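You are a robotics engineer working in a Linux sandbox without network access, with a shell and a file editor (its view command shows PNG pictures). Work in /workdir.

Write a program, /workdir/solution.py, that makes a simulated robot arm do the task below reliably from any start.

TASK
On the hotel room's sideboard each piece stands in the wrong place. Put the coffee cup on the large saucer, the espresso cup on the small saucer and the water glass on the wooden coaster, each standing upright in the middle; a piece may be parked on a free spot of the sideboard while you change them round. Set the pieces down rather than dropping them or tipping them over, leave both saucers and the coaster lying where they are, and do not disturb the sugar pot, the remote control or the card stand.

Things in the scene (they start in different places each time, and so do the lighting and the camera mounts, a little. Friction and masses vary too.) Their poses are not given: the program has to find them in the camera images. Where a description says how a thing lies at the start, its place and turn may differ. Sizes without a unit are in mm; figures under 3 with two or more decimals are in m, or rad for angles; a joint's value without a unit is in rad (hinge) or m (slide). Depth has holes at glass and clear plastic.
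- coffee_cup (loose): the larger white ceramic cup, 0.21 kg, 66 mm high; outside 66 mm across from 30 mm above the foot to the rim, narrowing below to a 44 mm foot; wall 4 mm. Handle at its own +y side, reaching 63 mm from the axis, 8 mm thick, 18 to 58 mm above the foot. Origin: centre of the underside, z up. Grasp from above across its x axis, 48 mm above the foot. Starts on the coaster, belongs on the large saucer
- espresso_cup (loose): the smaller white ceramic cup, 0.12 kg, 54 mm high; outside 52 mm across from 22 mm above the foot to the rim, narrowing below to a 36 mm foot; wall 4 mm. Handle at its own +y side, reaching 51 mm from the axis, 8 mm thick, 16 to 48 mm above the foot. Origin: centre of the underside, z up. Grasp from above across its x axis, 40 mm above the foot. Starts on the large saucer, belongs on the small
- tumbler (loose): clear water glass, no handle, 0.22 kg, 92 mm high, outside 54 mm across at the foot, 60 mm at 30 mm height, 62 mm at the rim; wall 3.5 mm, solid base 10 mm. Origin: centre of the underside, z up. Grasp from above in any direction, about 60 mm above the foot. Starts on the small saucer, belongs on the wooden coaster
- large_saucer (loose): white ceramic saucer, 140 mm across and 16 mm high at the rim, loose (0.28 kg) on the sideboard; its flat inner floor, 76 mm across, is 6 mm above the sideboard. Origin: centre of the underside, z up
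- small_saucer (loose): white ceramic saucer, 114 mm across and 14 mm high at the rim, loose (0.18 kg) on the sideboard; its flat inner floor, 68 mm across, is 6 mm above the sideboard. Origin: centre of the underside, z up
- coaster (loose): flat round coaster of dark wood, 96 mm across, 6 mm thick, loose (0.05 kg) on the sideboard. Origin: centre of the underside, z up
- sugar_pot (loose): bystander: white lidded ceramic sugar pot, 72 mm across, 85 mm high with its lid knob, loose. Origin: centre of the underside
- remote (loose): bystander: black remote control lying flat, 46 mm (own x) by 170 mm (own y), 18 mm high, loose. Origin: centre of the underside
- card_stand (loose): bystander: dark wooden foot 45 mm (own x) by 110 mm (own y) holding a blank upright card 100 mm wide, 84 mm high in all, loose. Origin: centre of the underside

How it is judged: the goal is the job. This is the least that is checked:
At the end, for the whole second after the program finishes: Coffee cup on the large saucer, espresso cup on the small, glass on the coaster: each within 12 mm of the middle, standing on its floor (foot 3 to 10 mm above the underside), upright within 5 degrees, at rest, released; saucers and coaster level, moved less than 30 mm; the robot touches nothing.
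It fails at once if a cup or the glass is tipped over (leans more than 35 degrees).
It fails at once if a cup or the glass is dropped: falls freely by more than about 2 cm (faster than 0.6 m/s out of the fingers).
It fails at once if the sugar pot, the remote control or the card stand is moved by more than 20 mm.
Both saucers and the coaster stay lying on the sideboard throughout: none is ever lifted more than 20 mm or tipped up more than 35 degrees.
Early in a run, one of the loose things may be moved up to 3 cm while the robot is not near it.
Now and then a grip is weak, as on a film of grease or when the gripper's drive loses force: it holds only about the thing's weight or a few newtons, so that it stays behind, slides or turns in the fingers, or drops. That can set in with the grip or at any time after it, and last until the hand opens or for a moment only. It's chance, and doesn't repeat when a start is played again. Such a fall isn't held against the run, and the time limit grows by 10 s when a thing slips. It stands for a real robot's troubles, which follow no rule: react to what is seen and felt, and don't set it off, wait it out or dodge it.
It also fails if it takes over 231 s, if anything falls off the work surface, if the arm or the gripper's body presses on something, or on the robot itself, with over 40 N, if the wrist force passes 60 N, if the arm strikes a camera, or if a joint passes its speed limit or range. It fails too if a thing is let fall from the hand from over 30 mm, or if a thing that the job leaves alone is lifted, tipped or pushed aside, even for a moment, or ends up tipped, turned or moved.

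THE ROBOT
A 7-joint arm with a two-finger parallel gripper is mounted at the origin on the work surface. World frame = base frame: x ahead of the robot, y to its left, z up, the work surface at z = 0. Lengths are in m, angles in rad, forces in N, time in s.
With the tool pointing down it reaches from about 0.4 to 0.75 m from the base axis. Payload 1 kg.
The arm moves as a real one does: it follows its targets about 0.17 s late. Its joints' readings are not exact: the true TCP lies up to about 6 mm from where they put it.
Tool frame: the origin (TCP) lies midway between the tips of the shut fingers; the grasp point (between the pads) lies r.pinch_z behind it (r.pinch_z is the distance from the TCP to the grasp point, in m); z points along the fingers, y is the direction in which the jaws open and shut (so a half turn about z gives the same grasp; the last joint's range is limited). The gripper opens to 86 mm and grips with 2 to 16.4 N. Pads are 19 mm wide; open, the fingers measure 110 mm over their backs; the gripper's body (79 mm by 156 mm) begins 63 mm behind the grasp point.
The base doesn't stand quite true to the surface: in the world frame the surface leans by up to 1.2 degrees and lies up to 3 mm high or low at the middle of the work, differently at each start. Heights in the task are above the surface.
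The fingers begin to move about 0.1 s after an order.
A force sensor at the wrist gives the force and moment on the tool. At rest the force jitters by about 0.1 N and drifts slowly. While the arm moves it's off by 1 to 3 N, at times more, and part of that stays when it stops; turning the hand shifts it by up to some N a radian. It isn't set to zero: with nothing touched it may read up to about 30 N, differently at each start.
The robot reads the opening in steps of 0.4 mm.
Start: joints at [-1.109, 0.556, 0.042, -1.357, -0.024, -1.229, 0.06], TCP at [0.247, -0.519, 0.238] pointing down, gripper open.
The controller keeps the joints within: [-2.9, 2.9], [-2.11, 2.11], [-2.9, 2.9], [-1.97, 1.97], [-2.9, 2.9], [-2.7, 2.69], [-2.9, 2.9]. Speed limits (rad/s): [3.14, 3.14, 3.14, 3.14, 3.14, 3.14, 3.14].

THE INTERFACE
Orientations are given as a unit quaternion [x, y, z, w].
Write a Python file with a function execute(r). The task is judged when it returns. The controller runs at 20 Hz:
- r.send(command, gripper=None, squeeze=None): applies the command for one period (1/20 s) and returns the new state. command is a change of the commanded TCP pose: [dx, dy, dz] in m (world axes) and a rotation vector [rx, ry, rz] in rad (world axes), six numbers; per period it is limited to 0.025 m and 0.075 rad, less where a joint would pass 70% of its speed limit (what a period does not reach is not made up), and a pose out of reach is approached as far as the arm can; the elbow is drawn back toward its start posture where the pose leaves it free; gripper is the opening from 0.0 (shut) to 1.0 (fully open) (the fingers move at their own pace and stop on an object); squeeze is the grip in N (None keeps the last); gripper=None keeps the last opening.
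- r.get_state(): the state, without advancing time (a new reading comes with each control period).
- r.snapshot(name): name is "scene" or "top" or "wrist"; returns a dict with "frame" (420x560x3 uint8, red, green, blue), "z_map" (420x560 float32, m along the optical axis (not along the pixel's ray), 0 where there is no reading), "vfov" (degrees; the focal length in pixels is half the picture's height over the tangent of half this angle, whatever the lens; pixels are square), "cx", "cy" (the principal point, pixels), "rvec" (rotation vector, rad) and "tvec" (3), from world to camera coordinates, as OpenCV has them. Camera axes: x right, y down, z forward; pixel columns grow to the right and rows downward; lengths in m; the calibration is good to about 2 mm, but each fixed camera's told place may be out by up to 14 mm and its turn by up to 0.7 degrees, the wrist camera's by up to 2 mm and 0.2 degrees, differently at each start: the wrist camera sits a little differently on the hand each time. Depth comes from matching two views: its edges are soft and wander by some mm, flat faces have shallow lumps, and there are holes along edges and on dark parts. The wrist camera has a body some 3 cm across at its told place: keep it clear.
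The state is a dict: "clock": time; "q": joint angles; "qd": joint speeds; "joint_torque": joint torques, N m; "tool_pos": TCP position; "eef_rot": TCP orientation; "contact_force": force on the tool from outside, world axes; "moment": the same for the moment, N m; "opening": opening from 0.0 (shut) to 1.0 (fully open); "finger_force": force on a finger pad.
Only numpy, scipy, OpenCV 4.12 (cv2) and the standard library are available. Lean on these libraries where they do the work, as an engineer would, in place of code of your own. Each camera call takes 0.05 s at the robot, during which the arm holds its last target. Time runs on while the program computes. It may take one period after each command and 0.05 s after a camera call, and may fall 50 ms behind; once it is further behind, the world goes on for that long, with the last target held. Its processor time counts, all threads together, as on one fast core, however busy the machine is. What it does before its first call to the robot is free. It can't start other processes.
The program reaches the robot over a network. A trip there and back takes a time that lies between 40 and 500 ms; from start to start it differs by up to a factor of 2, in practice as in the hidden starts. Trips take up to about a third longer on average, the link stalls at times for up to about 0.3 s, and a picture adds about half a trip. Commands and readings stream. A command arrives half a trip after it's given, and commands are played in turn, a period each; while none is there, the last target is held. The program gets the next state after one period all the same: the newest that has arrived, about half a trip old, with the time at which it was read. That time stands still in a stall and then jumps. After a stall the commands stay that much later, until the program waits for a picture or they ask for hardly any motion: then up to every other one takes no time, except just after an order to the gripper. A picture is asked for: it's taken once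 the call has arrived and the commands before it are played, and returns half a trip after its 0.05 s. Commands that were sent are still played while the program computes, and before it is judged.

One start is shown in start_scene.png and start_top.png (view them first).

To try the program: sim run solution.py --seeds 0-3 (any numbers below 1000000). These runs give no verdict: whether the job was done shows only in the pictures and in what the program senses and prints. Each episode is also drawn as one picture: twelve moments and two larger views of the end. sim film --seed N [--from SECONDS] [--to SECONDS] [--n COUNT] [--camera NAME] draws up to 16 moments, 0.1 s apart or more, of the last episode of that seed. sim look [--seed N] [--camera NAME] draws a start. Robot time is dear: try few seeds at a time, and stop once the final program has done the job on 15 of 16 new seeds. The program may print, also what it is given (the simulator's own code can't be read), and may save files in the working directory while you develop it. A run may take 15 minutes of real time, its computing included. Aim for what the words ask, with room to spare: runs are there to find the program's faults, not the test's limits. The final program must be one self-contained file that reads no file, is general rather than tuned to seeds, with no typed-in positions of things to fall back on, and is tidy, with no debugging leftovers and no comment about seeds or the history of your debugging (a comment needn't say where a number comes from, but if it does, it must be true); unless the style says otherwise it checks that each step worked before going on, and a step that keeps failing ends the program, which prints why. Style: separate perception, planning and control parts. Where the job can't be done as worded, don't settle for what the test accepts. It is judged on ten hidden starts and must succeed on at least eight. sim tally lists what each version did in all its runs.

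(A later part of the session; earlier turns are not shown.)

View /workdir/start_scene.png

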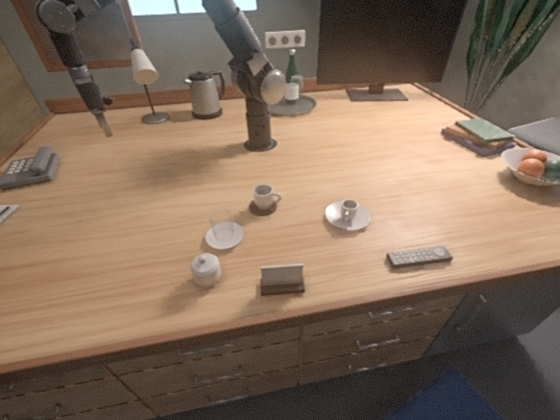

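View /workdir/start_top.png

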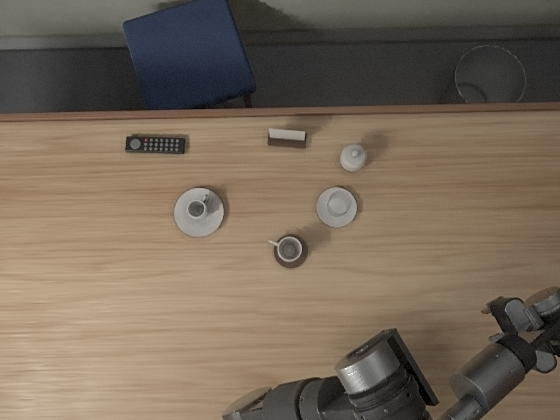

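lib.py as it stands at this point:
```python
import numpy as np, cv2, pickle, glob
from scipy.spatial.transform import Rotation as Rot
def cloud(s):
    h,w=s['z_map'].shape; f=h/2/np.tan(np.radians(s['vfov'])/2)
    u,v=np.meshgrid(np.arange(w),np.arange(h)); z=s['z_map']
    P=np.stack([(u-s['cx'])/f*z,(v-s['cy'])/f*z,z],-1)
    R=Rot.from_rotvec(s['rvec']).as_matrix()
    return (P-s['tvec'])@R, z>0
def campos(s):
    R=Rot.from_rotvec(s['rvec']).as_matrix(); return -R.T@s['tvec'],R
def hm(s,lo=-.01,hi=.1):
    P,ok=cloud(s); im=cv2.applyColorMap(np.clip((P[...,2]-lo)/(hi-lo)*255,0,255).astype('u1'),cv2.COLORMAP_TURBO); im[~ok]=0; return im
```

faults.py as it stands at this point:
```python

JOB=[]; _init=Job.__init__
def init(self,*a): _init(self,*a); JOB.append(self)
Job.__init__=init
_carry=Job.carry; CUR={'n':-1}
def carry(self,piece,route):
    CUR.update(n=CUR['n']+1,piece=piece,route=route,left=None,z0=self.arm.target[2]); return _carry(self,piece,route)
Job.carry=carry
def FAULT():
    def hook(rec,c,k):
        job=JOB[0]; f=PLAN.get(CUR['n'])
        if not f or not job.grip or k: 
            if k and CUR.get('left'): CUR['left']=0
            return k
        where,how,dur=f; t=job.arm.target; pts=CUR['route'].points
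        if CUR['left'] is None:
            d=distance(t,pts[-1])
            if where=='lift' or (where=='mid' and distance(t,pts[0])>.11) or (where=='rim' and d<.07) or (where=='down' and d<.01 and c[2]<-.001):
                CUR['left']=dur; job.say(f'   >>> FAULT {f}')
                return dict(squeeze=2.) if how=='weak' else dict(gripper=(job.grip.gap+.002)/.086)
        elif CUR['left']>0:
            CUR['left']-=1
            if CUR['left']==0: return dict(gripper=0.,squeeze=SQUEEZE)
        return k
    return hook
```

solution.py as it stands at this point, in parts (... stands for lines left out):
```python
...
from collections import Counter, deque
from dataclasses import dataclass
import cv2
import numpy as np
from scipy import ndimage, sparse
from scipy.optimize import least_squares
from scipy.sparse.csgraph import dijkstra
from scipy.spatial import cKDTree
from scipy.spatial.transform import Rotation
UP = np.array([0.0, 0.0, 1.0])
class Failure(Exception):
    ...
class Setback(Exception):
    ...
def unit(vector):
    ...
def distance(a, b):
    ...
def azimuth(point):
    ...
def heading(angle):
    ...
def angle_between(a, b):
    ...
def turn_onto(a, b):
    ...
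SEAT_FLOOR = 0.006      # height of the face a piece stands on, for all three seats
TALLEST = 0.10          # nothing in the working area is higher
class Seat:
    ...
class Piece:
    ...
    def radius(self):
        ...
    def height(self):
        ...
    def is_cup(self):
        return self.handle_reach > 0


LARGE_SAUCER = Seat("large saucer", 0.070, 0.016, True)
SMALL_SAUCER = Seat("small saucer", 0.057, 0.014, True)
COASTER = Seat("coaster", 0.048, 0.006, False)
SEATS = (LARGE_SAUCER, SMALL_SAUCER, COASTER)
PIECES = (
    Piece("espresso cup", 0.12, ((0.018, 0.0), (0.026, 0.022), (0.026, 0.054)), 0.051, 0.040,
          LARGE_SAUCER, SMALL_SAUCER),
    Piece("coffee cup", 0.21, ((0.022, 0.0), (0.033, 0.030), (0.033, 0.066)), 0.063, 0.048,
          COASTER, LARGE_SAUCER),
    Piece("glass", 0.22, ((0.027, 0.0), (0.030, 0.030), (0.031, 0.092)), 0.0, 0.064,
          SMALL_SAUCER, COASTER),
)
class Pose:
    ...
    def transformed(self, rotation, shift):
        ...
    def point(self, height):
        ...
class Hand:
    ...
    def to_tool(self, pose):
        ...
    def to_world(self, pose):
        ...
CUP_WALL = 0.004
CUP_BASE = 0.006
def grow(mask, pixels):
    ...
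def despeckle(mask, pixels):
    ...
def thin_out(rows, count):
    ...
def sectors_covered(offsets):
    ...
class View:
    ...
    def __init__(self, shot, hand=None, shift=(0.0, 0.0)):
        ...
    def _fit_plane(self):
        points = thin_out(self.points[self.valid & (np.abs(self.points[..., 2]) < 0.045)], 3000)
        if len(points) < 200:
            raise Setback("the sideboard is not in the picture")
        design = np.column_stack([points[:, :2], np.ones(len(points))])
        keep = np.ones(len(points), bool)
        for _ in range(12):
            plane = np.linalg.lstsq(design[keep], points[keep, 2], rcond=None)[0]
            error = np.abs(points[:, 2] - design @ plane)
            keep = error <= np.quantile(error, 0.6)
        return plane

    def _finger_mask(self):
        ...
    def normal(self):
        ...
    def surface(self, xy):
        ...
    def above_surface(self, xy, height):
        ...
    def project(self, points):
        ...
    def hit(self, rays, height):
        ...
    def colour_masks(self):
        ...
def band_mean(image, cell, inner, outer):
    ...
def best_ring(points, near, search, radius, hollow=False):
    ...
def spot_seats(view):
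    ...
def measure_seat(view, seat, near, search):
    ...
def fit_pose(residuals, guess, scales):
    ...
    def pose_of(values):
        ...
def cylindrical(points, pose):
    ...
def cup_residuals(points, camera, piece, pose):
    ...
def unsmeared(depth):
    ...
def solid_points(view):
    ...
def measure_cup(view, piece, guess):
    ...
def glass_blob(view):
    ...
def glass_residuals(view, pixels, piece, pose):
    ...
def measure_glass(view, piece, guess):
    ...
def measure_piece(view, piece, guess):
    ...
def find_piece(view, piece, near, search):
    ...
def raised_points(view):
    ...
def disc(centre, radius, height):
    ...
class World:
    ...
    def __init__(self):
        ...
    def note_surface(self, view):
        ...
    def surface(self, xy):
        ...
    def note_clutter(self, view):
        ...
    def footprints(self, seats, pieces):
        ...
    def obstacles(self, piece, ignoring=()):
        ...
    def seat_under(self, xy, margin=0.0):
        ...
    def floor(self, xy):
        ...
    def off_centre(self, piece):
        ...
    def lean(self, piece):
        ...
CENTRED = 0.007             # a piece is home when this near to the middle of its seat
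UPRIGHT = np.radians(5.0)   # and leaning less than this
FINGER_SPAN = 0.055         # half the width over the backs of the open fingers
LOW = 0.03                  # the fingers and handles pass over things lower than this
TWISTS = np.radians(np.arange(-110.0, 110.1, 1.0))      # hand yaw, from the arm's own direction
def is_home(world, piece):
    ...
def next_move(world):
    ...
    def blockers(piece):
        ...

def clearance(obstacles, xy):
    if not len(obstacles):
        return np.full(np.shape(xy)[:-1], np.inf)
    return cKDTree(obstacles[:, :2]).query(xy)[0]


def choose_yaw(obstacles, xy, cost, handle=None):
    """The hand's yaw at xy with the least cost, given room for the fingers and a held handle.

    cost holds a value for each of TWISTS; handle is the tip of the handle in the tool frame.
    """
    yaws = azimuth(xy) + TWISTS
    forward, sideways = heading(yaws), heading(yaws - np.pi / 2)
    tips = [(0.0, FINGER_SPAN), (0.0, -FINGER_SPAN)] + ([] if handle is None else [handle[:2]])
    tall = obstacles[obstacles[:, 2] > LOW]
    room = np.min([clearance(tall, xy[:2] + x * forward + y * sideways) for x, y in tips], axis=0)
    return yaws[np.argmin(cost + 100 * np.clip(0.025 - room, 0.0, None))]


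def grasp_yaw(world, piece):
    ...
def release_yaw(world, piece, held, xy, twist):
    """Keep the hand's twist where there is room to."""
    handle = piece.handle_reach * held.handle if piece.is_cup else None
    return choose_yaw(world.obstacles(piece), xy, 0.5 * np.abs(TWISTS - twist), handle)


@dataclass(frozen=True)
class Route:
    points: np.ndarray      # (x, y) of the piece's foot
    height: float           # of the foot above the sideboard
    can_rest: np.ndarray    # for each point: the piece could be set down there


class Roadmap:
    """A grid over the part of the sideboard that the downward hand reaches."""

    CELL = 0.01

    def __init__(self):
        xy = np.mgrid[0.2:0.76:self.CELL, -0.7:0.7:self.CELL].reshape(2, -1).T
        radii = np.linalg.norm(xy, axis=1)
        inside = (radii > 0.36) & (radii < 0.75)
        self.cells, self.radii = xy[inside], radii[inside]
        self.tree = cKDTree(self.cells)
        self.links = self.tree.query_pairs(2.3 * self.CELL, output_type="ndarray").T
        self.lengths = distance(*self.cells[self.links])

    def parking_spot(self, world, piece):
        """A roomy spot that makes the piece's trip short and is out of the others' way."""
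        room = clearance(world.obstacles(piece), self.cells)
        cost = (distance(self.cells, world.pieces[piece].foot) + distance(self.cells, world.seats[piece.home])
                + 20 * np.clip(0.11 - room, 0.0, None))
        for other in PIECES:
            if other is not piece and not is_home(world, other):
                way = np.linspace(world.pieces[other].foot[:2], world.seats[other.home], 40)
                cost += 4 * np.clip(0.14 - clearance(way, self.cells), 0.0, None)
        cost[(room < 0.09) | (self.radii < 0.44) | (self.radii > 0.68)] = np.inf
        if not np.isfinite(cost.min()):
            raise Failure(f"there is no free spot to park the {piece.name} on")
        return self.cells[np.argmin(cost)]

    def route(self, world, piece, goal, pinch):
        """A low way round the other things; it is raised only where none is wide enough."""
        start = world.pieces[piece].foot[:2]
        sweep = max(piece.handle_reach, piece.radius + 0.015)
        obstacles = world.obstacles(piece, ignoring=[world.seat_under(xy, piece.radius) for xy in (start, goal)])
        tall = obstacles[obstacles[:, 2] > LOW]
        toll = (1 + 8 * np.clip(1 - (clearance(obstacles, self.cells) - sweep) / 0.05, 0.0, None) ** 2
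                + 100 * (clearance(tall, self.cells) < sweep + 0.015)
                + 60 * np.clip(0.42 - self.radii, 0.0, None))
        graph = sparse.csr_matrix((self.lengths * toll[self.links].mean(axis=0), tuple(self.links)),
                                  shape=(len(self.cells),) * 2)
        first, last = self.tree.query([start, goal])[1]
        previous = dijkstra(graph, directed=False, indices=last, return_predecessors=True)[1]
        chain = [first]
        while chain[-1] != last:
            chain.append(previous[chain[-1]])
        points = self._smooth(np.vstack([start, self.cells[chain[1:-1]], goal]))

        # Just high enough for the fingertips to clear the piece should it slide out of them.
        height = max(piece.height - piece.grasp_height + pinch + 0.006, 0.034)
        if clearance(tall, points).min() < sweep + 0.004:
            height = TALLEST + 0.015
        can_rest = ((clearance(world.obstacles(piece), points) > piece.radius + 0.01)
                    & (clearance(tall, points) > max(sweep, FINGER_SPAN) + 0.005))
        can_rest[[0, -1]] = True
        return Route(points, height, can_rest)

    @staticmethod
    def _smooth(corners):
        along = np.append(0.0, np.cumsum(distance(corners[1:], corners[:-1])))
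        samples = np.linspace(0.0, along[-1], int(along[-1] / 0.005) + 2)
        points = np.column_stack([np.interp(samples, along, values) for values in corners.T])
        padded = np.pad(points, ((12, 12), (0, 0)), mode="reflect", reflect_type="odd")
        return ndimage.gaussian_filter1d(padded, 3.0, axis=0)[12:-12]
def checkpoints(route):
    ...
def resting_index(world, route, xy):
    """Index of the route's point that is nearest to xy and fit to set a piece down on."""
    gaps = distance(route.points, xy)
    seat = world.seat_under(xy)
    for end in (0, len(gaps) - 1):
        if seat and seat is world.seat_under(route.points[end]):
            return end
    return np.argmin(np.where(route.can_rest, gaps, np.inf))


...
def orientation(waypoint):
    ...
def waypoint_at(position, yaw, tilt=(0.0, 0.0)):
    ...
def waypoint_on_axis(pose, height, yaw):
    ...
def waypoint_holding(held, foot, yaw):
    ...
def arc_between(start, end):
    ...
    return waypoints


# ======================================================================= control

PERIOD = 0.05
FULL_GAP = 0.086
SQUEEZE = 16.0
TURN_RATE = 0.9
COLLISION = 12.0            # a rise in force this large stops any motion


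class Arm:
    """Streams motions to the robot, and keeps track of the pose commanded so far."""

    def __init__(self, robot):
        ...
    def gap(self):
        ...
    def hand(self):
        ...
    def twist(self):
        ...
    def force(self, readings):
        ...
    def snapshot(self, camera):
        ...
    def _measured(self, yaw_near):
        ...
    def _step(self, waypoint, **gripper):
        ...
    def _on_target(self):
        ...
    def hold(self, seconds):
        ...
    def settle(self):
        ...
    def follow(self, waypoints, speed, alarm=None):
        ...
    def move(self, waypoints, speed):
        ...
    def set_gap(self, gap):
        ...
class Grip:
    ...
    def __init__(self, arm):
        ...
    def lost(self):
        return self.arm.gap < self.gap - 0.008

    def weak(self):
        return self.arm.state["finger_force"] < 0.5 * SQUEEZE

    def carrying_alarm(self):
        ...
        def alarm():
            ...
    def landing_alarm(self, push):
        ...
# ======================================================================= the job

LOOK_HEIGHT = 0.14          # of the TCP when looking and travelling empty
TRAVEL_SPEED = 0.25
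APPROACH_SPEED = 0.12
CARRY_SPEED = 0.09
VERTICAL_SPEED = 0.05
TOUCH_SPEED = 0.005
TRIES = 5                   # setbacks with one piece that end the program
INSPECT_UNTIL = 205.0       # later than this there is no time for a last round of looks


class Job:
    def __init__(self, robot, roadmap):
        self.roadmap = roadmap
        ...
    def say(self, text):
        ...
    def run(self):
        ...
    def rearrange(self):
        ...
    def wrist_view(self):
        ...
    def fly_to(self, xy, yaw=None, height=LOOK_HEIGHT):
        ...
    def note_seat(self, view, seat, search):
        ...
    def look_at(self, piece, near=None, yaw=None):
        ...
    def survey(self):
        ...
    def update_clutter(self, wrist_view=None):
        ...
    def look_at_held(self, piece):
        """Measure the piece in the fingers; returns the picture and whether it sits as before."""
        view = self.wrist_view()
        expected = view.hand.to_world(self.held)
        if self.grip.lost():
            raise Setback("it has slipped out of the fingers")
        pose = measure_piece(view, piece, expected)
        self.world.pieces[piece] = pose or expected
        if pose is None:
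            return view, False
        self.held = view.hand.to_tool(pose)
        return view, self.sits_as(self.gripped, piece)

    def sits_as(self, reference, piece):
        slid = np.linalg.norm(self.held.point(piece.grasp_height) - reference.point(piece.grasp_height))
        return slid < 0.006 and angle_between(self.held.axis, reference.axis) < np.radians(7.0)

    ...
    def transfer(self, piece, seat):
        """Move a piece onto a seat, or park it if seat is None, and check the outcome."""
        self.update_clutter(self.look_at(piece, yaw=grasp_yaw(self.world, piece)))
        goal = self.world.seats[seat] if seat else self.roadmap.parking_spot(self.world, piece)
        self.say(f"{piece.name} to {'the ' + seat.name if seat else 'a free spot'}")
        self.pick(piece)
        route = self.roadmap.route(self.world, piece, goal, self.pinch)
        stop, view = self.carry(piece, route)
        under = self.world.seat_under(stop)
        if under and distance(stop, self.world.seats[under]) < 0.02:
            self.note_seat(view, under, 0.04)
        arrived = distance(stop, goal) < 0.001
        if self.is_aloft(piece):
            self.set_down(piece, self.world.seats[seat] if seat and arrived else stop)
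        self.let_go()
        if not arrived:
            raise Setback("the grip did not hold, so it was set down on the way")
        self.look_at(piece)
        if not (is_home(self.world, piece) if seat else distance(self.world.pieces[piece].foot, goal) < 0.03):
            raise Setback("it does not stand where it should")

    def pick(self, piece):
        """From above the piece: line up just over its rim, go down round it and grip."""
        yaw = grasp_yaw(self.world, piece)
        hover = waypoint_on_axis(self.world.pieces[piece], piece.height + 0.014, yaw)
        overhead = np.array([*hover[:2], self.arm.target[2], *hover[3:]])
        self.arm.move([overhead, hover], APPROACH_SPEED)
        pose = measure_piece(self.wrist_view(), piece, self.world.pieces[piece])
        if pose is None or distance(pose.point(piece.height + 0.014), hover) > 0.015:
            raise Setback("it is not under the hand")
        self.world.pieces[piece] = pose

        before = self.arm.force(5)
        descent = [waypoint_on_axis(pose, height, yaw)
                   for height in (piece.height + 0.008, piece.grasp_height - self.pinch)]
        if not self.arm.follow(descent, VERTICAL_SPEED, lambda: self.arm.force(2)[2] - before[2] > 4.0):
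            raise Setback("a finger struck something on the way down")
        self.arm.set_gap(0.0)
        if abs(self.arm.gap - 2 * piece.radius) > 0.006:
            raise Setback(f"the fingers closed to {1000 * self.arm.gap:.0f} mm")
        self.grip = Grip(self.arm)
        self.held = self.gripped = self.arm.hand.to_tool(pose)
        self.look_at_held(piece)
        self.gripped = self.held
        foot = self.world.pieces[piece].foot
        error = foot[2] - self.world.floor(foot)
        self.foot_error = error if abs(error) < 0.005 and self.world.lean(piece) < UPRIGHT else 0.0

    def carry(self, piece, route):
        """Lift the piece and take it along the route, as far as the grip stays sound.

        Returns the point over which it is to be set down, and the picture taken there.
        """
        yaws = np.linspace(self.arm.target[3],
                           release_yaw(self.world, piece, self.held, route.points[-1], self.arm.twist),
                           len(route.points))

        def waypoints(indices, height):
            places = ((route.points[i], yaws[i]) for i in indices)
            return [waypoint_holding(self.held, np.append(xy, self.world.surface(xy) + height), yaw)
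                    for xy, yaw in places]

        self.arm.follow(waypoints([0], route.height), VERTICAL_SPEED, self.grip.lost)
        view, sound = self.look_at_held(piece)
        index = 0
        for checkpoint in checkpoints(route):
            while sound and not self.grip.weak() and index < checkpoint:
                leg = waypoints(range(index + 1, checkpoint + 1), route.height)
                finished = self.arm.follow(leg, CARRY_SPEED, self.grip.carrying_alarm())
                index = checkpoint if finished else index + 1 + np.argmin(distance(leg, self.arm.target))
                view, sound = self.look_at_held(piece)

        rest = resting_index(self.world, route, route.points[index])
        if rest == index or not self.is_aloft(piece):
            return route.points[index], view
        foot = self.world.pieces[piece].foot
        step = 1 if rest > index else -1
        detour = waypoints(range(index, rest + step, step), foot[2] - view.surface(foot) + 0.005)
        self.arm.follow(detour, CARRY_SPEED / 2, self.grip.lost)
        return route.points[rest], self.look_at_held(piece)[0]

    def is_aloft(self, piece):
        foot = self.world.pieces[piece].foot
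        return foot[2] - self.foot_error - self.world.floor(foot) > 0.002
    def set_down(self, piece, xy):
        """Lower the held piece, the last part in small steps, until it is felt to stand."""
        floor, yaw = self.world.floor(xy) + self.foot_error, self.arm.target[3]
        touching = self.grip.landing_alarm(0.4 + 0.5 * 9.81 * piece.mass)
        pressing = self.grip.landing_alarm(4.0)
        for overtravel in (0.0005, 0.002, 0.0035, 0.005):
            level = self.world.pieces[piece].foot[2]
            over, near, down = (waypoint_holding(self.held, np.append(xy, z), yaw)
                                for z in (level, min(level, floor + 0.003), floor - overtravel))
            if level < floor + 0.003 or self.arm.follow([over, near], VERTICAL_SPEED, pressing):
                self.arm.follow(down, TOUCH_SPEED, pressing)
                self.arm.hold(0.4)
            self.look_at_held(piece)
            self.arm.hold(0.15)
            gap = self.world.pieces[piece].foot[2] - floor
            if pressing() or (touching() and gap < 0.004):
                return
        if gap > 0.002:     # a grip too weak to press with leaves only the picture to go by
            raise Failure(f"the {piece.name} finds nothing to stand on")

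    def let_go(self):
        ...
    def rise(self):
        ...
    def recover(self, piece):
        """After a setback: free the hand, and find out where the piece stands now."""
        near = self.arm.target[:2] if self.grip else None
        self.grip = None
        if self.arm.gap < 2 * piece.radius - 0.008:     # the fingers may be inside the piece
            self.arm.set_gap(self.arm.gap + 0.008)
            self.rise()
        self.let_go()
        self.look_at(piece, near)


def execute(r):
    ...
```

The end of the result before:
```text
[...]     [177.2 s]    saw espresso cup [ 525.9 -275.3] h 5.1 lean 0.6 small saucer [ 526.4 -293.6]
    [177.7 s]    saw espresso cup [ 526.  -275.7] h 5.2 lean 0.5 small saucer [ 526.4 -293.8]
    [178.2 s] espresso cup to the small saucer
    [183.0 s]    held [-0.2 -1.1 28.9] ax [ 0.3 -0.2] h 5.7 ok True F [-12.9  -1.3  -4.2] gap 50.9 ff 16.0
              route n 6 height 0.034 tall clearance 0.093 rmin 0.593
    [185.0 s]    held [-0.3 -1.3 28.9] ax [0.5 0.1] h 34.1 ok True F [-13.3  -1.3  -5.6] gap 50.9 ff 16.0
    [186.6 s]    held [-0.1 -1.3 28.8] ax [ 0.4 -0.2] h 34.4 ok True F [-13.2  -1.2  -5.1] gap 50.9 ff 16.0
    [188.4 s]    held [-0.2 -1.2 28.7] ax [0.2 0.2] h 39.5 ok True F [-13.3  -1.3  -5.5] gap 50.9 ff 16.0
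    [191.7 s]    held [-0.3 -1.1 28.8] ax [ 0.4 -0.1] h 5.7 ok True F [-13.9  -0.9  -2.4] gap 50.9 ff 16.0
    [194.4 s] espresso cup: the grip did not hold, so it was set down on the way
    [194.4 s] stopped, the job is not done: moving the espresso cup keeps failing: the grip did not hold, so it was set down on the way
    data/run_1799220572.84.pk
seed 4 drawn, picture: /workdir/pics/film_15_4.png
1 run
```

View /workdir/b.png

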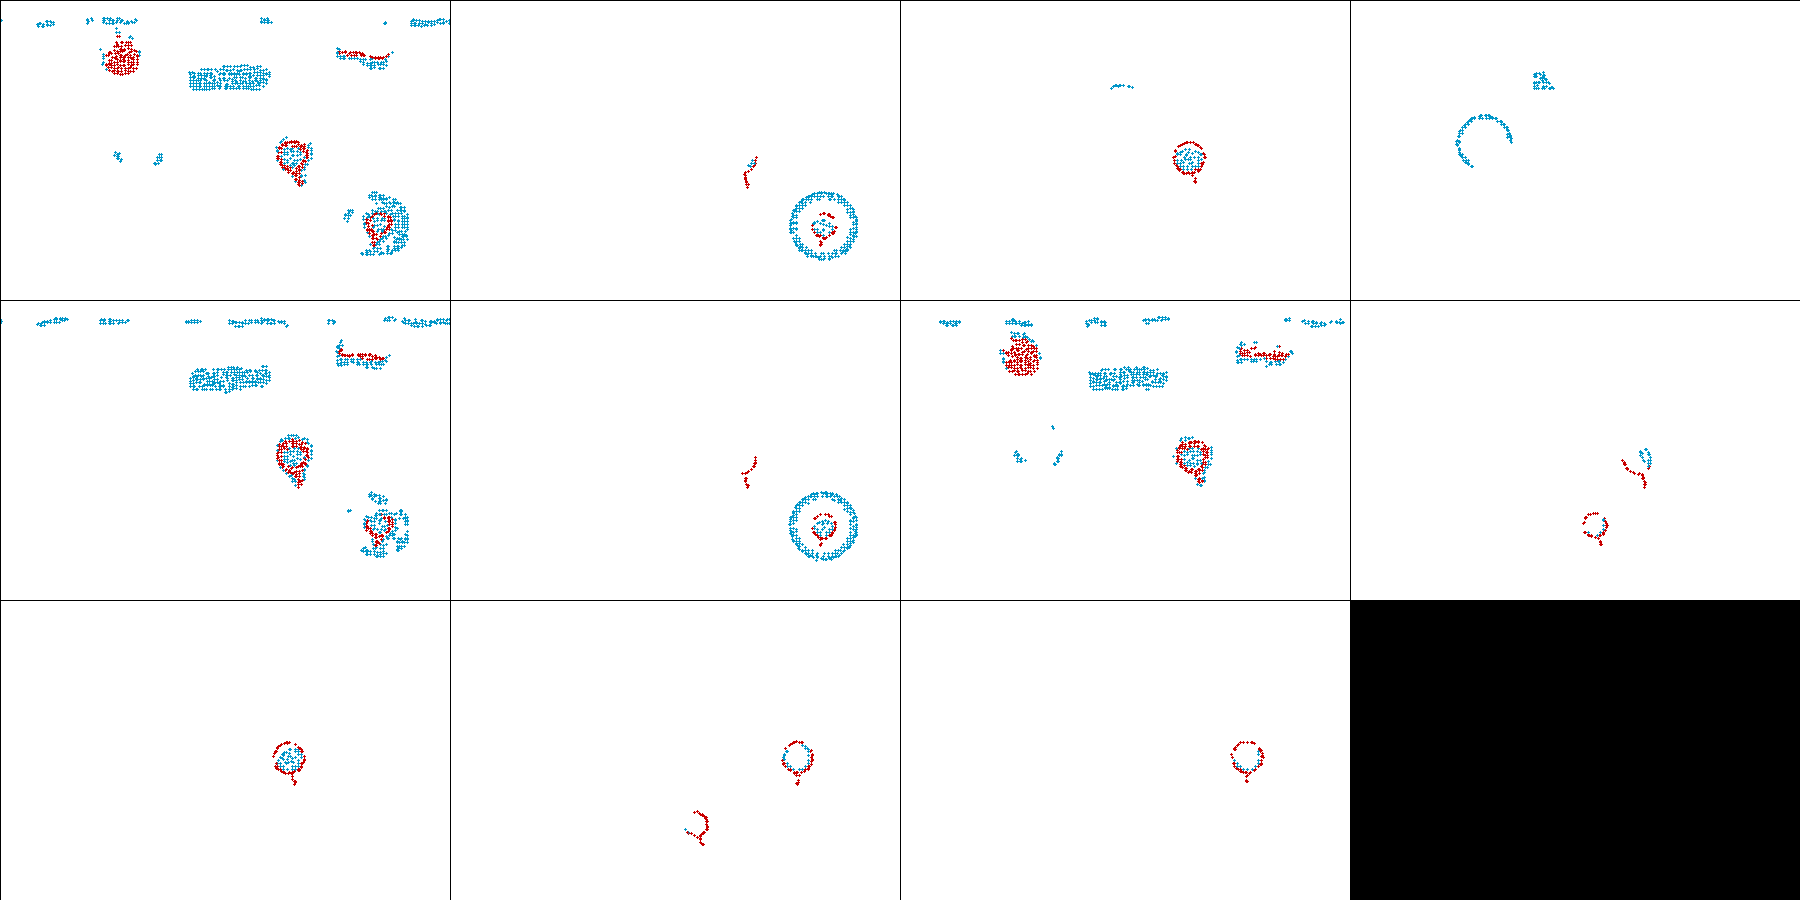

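```bash
cd /workdir; sim film --seed 4 --from 122.3 --to 126.8 --n 16 --camera wrist | tail -1; cp $(ls -t pics/part_* | head -1) a.png; python3 - <<'E'
from lib import *
np.set_printoptions(suppress=True,linewidth=160)
log,_=pickle.load(open('data/run_1799220572.84.pk','rb'))
for c,k,s in log:
    if 122.5<s['clock']<125.2: print(round(s['clock'],2),(c[:3]*1e3).round(1),k,(s['tool_pos']*1e3).round(1),s['contact_force'].round(1),round(s['opening']*86,1),round(s['finger_force'],1))
F=np.array([s['contact_force'] for c,k,s in log]); d=np.linalg.norm(F-np.median(F,0),axis=1); print([(round(log[i][2]['clock'],1),round(d[i])) for i in np.flatnonzero(d>9)])
E
```

View /workdir/a.png

```text
picture: /workdir/pics/part_4_4.png
122.54 [0. 0. 0.] {} [ 419.9 -150.3   34.1] [-13.5  -1.1  -3.8] 85.9 0.0
122.58 [0. 0. 0.] {} [ 419.9 -150.3   34.1] [-13.7  -1.   -3.8] 85.9 0.0
122.63 [0. 0. 0.] {} [ 419.8 -150.3   34.1] [-13.6  -1.1  -3.7] 85.9 0.0
122.68 [0. 0. 0.] {} [ 419.8 -150.3   34. ] [-13.5  -1.2  -3.8] 85.9 0.0
122.73 [0. 0. 0.] {} [ 419.8 -150.3   34.1] [-13.6  -1.   -3.8] 84.8 0.0
122.78 [0. 0. 0.] {} [ 419.8 -150.3   34. ] [-13.6  -1.2  -3.9] 78.7 0.0
122.84 [0. 0. 0.] {} [ 419.8 -150.3   34. ] [-13.6  -1.2  -3.7] 68.9 0.0
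122.88 [0. 0. 0.] {} [ 419.8 -150.3   34. ] [-13.5  -1.1  -3.8] 61.7 0.0
122.93 [0. 0. 0.] {} [ 419.8 -150.3   34. ] [-13.4  -0.8  -3.7] 52.7 1.1
122.98 [0. 0. 0.] {} [ 419.8 -150.3   34.1] [-13.9  -1.3  -3.8] 50.9 16.0
123.03 [0. 0. 0.] {} [ 419.8 -150.3   34. ] [-13.5  -1.4  -3.6] 50.9 16.0
123.09 [0. 0. 0.] {} [ 419.8 -150.4   34. ] [-13.6  -1.3  -3.5] 50.9 16.0
123.13 [0. 0. 0.] {} [ 419.8 -150.4   34. ] [-14.1  -2.   -3.7] 50.9 16.0
123.7 [-0.  -0.   0.1] {} [ 419.8 -150.3   34. ] [-13.6  -1.6  -3.9] 50.9 5.2
123.74 [-0.  -0.   0.6] {} [ 419.8 -150.3   34. ] [-13.5  -1.7  -3.9] 50.9 5.2
123.8 [-0.  -0.   1.2] {} [ 419.8 -150.3   34. ] [-13.6  -1.6  -3.9] 50.9 5.2
123.84 [-0.  -0.   1.9] {} [ 419.8 -150.3   34. ] [-13.4  -1.7  -4. ] 50.9 5.2
123.89 [-0.  -0.   2.3] {} [ 419.8 -150.3   34. ] [-13.5  -1.6  -3.9] 50.9 5.2
123.95 [-0.  -0.   2.5] {} [ 419.9 -150.3   34. ] [-13.6  -1.5  -3.8] 50.9 5.2
123.98 [-0.  -0.   2.5] {} [ 419.8 -150.3   34. ] [-13.6  -1.6  -4. ] 50.9 5.2
123.98 [-0.  -0.   2.5] {} [ 419.8 -150.3   34. ] [-13.6  -1.6  -4. ] 50.9 5.2
123.98 [-0.  -0.   2.5] {} [ 419.8 -150.3   34. ] [-13.6  -1.6  -4. ] 50.9 5.2
124.14 [-0.  -0.   2.5] {} [ 419.8 -150.3   34. ] [-13.6  -1.4  -4. ] 50.9 5.2
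124.19 [-0.  -0.   2.5] {} [ 419.3 -150.2   34.1] [-13.1  -1.4  -4.2] 50.9 5.2
124.25 [-0.  -0.   2.5] {} [ 417.6 -149.6   34.3] [-13.2  -1.3  -5. ] 50.9 5.2
124.29 [-0.  -0.   2.5] {} [ 416.9 -149.4   35. ] [-14.1  -1.3  -4.6] 50.9 5.2
124.34 [-0.  -0.   2.5] {} [ 417.1 -149.4   36.5] [-13.2  -1.7  -4.9] 50.9 5.2
124.39 [-0.  -0.   2.3] {} [ 416.7 -149.2   38.4] [-13.   -1.6  -4.8] 50.9 5.2
124.44 [-0.  -0.   1.9] {} [ 416.1 -148.9   40.7] [-13.4  -1.6  -5. ] 50.9 5.2
124.5 [-0.  -0.   1.2] {} [ 416.1 -148.9   43.7] [-13.5  -1.   -5. ] 50.9 5.2
124.54 [-0.  -0.   0.6] {} [ 416.8 -149.1   46.1] [-14.3  -0.6  -5.2] 50.9 5.2
124.59 [-0.  -0.   0.1] {} [ 417.6 -149.4   49. ] [-14.   -1.1  -5.8] 50.9 5.2
124.65 [0. 0. 0.] {} [ 418.3 -149.5   52.3] [-13.1  -1.2  -5.6] 50.9 5.2
124.69 [0. 0. 0.] {} [ 418.6 -149.6   54.5] [-13.2  -1.8  -4.6] 50.9 5.2
124.74 [0. 0. 0.] {} [ 418.8 -149.7   57.1] [-13.3  -1.5  -4.5] 50.5 5.2
124.79 [0. 0. 0.] {} [ 419.1 -150.1   59.9] [-13.9  -1.6  -4.4] 42.2 0.0
124.84 [0. 0. 0.] {} [ 419.4 -150.6   62.4] [-13.2  -1.4  -4.3] 23.8 0.1
124.9 [0. 0. 0.] {} [ 419.  -150.4   64.6] [-14.9  -1.3  -4. ] 7.2 0.3
124.94 [0. 0. 0.] {} [ 419.4 -150.6   66. ] [-13.8  -2.2  -3.3] 3.6 4.0
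125.0 [0. 0. 0.] {} [ 419.8 -150.6   67.3] [-13.8  -1.3  -4. ] 1.1 0.0
125.04 [0. 0. 0.] {} [ 419.5 -150.    67.5] [-13.9  -1.2  -4.1] 0.4 0.0
125.09 [0. 0. 0.] {} [ 419.3 -149.8   67.8] [-14.1  -1.1  -4. ] 0.4 0.0
125.15 [0. 0. 0.] {} [ 419.3 -150.1   68. ] [-13.5  -1.5  -4.1] 0.4 0.0
125.19 [0. 0. 0.] {} [ 419.4 -150.1   68.1] [-13.7  -1.5  -4.3] 0.4 0.0
[(150.4, 16), (150.7, 11), (150.8, 14), (150.8, 15), (150.8, 15), (150.9, 15), (151.0, 16), (151.0, 16), (151.1, 16), (151.1, 16), (151.2, 17), (151.2, 17), (151.3, 17), (151.3, 17), (151.3, 17), (151.4, 17), (151.5, 17), (151.5, 18), (151.6, 18), (151.6, 18), (151.7, 18), (151.7, 18), (151.8, 18), (151.8, 18), (152.3, 20), (152.4, 19), (152.4, 19), (152.5, 19), (152.5, 20), (152.6, 19), (152.6, 19)]
```

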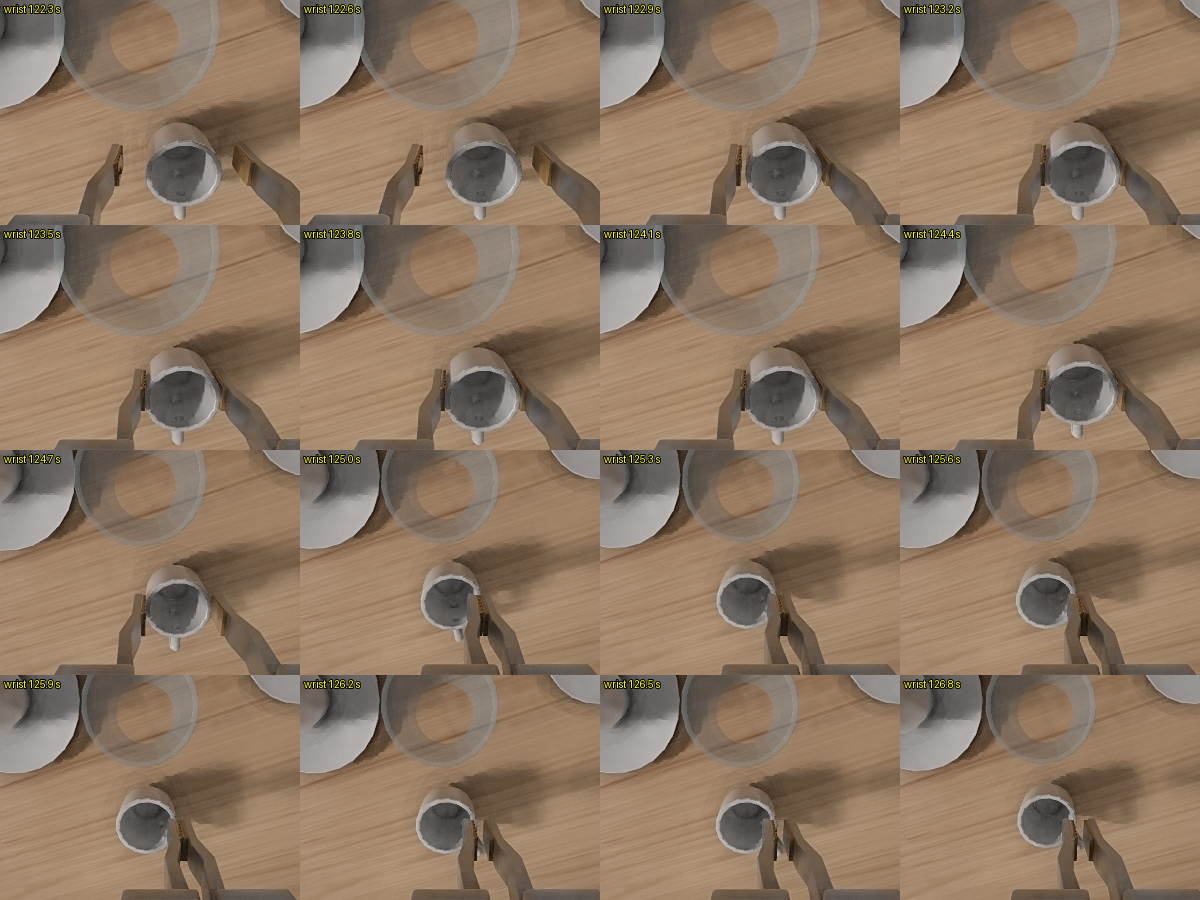

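```bash
cd /workdir; cp solution.py old.py; python3 - <<'E'
s=open('solution.py').read()
def rep(a,b):
    global s
    assert s.count(a)==1,a
    s=s.replace(a,b)
rep('''        for _ in range(12):
            plane = np.linalg.lstsq(design[keep], points[keep, 2], rcond=None)[0]
            error = np.abs(points[:, 2] - design @ plane)
            keep = error <= np.quantile(error, 0.6)
''','''        for round_ in range(16):
            plane = np.linalg.lstsq(design[keep], points[keep, 2], rcond=None)[0]
            error = points[:, 2] - design @ plane
            if round_ < 8:      # things only stand on the sideboard, so first follow the lowest points
                keep = error <= np.quantile(error, 0.4)
            else:
                keep = np.abs(error) <= 3 * np.quantile(np.abs(error), 0.35)
''')
rep("for end in (0, len(gaps) - 1):","for end in (len(gaps) - 1, 0):")
# routes
a=s.index("    def parking_spot(self"); b=s.index("        # Just high enough")
s=s[:a]+'''    def parking_spot(self, world, piece):
        """A roomy spot that makes the piece's trip short and is out of the others' way."""
        room = clearance(world.obstacles(piece), self.cells)
        cost = (distance(self.cells, world.pieces[piece].foot) + distance(self.cells, world.seats[piece.home])
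                + 20 * np.clip(0.11 - room, 0.0, None))
        for other in PIECES:
            if other is not piece and not is_home(world, other):
                passed = [seat for seat in SEATS if seat not in (other.start, other.home)]
                way = self._way(np.vstack([world.clutter, world.footprints(passed, [])]),
                                world.pieces[other].foot[:2], world.seats[other.home], other.sweep)
                cost += 6 * np.clip(0.15 - clearance(way, self.cells), 0.0, None)
        cost[(room < 0.09) | (self.radii < 0.44) | (self.radii > 0.68)] = np.inf
        if not np.isfinite(cost.min()):
            raise Failure(f"there is no free spot to park the {piece.name} on")
        return self.cells[np.argmin(cost)]

    def route(self, world, piece, goal, pinch):
        """A low way round the other things; it is raised only where none is wide enough."""
        start = world.pieces[piece].foot[:2]
        ends = [world.seat_under(xy, piece.radius) for xy in (start, goal)]
        obstacles = world.obstacles(piece, ignoring=ends)
        points = self._way(obstacles, start, goal, piece.sweep)
        headroom = clearance(tall_ones(obstacles), points)

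'''+s[b:]
rep('''        if clearance(tall, points).min() < sweep + 0.004:''','''        if headroom.min() < piece.sweep + 0.004:''')
rep('''                    & (clearance(tall, points) > max(sweep, FINGER_SPAN) + 0.005))''','''                    & (headroom > max(piece.sweep, FINGER_SPAN) + 0.005))''')
rep('''    @staticmethod
    def _smooth''','''    def _way(self, obstacles, start, goal, sweep):
        """The cheapest way over the grid; nearness to things and to the robot's base costs extra."""
        toll = (1 + 8 * np.clip(1 - (clearance(obstacles, self.cells) - sweep) / 0.05, 0.0, None) ** 2
                + 100 * (clearance(tall_ones(obstacles), self.cells) < sweep + 0.015)
                + 60 * np.clip(0.42 - self.radii, 0.0, None))
        graph = sparse.csr_matrix((self.lengths * toll[self.links].mean(axis=0), tuple(self.links)),
                                  shape=(len(self.cells),) * 2)
        first, last = self.tree.query([start, goal])[1]
        previous = dijkstra(graph, directed=False, indices=last, return_predecessors=True)[1]
        chain = [first]
        while chain[-1] != last:
            chain.append(previous[chain[-1]])
        return self._smooth(np.vstack([start, self.cells[chain[1:-1]], goal]))

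    @staticmethod
    def _smooth''')
s=s.replace("headroom","room")
rep('''def choose_yaw(''','''def tall_ones(obstacles):
    return obstacles[obstacles[:, 2] > LOW]


def choose_yaw(''')
rep("    tall = obstacles[obstacles[:, 2] > LOW]\n","    tall = tall_ones(obstacles)\n")
rep('''        return self.handle_reach > 0
''','''        return self.handle_reach > 0

    @property
    def sweep(self):
        """How far the handle, or the fingers that hold the piece, stick out from its axis."""
        return max(self.handle_reach, self.radius + 0.015)
''')
# grip
rep("SQUEEZE = 16.0\n","SQUEEZE = 16.0\nOVERCLOSE = 0.009           # the fingers close no further past a piece's width, lest they flick it\n")
rep("return self.arm.gap < self.gap - 0.008","return self.arm.gap < self.gap - 0.004")
rep("< 0.5 * SQUEEZE","< 0.8 * SQUEEZE")
rep('''        self.arm.set_gap(0.0)
        if abs(self.arm.gap - 2 * piece.radius) > 0.006:''','''        self.arm.set_gap(2 * piece.radius - OVERCLOSE)
        if abs(self.arm.gap - 2 * piece.radius) > 0.004:''')
rep('''        foot = self.world.pieces[piece].foot
        error = foot[2]''','''        if self.grip.weak():
            raise Setback("the grip is weak")
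        foot = self.world.pieces[piece].foot
        error = foot[2]''')
rep('''        self.arm.follow(waypoints([0], route.height), VERTICAL_SPEED, self.grip.lost)
        view, sound = self.look_at_held(piece)
        index = 0
        for checkpoint in checkpoints(route):
            while sound and not self.grip.weak() and index < checkpoint:
''','''        foot = self.world.pieces[piece].foot
        for height in (foot[2] - self.world.surface(foot) + FIRST_LIFT, route.height):
            self.arm.follow(waypoints([0], height), VERTICAL_SPEED, self.grip.weak)
            view, sound = self.look_at_held(piece)
            if not sound:
                break
        index = 0
        for checkpoint in checkpoints(route):
            while sound and index < checkpoint:
''')
rep('''returns the picture and whether it sits as before."""''','''returns the picture and whether the grip is sound."""''')
rep('''        return view, self.sits_as(self.gripped, piece)

    def sits_as(self, reference, piece):
        slid = np.linalg.norm(self.held.point(piece.grasp_height) - reference.point(piece.grasp_height))
        return slid < 0.006 and angle_between(self.held.axis, reference.axis) < np.radians(7.0)
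''','''        slid = np.linalg.norm(self.held.point(piece.grasp_height) - self.gripped.point(piece.grasp_height))
        turned = angle_between(self.held.axis, self.gripped.axis)
        return view, slid < 0.005 and turned < np.radians(7.0) and not self.grip.weak()
''')
rep("self.arm.follow([over, near], VERTICAL_SPEED, pressing)","self.arm.follow([over, near], LOWERING_SPEED, pressing)")
rep("TOUCH_SPEED = 0.005\n","LOWERING_SPEED = 0.025\nTOUCH_SPEED = 0.005\nFIRST_LIFT = 0.011          # shows whether a piece comes along, while the fingers are still round it\n")
rep('''        if self.arm.gap < 2 * piece.radius - 0.008:     # the fingers may be inside the piece
            self.arm.set_gap(self.arm.gap + 0.008)
            self.rise()
''','''        if self.arm.state["finger_force"] < 1.0:    # nothing is held, and opening here might push it over
            self.rise()
''')
rep('"the grip did not hold, so it was set down on the way"','"the grip was not sound, so it was set down again"')
open('solution.py','w').write(s)
E
cat > off4.py <<'E'
import glob,pickle,sys,numpy as np
import solution as new, old
from scipy.spatial.transform import Rotation
sh=[x for f in sorted(glob.glob('data/run_1799220572.84.pk.*')) for x in pickle.load(open(f,'rb'))]
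for n,s,st,i in sh:
    a,b=old.View(s),new.View(s); p=st['tool_pos']; d=1e3*(a.surface(p)-b.surface(p))
    if abs(d)>.15 or n=='top' and st['clock']<20: print(n,round(st['clock'],1),round(d,2),a.plane.round(4),b.plane.round(4))
E
python3 off4.py; sed -i 's/gripper=0.,squeeze=SQUEEZE/gripper=(2*CUR["piece"].radius-OVERCLOSE)\/.086,squeeze=SQUEEZE/' faults.py
```

```text
top 0.3 -0.05 [-0.0157 -0.0023  0.0084] [-0.0162 -0.0024  0.0085]
top 13.7 -0.14 [-0.0163 -0.0026  0.0084] [-0.0164 -0.0029  0.0086]
top 16.7 0.18 [-0.0166 -0.003   0.0091] [-0.0163 -0.003   0.0087]
top 54.6 -0.26 [-0.0182 -0.0029  0.0093] [-0.017  -0.0026  0.0087]
wrist 65.5 3.94 [-0.037  -0.0081  0.0291] [-0.0053 -0.0024  0.0066]
wrist 70.9 3.73 [-0.0392 -0.0059  0.0304] [-0.0057 -0.0026  0.0065]
top 77.1 0.22 [-0.0163 -0.002   0.0087] [-0.0165 -0.0027  0.0086]
wrist 81.9 3.3 [-0.035  -0.0079  0.0275] [-0.0054 -0.0021  0.0063]
top 118.6 0.21 [-0.0178 -0.0025  0.0095] [-0.0171 -0.0028  0.009 ]
top 134.3 -0.16 [-0.0157 -0.0024  0.008 ] [-0.016  -0.0022  0.0083]
```

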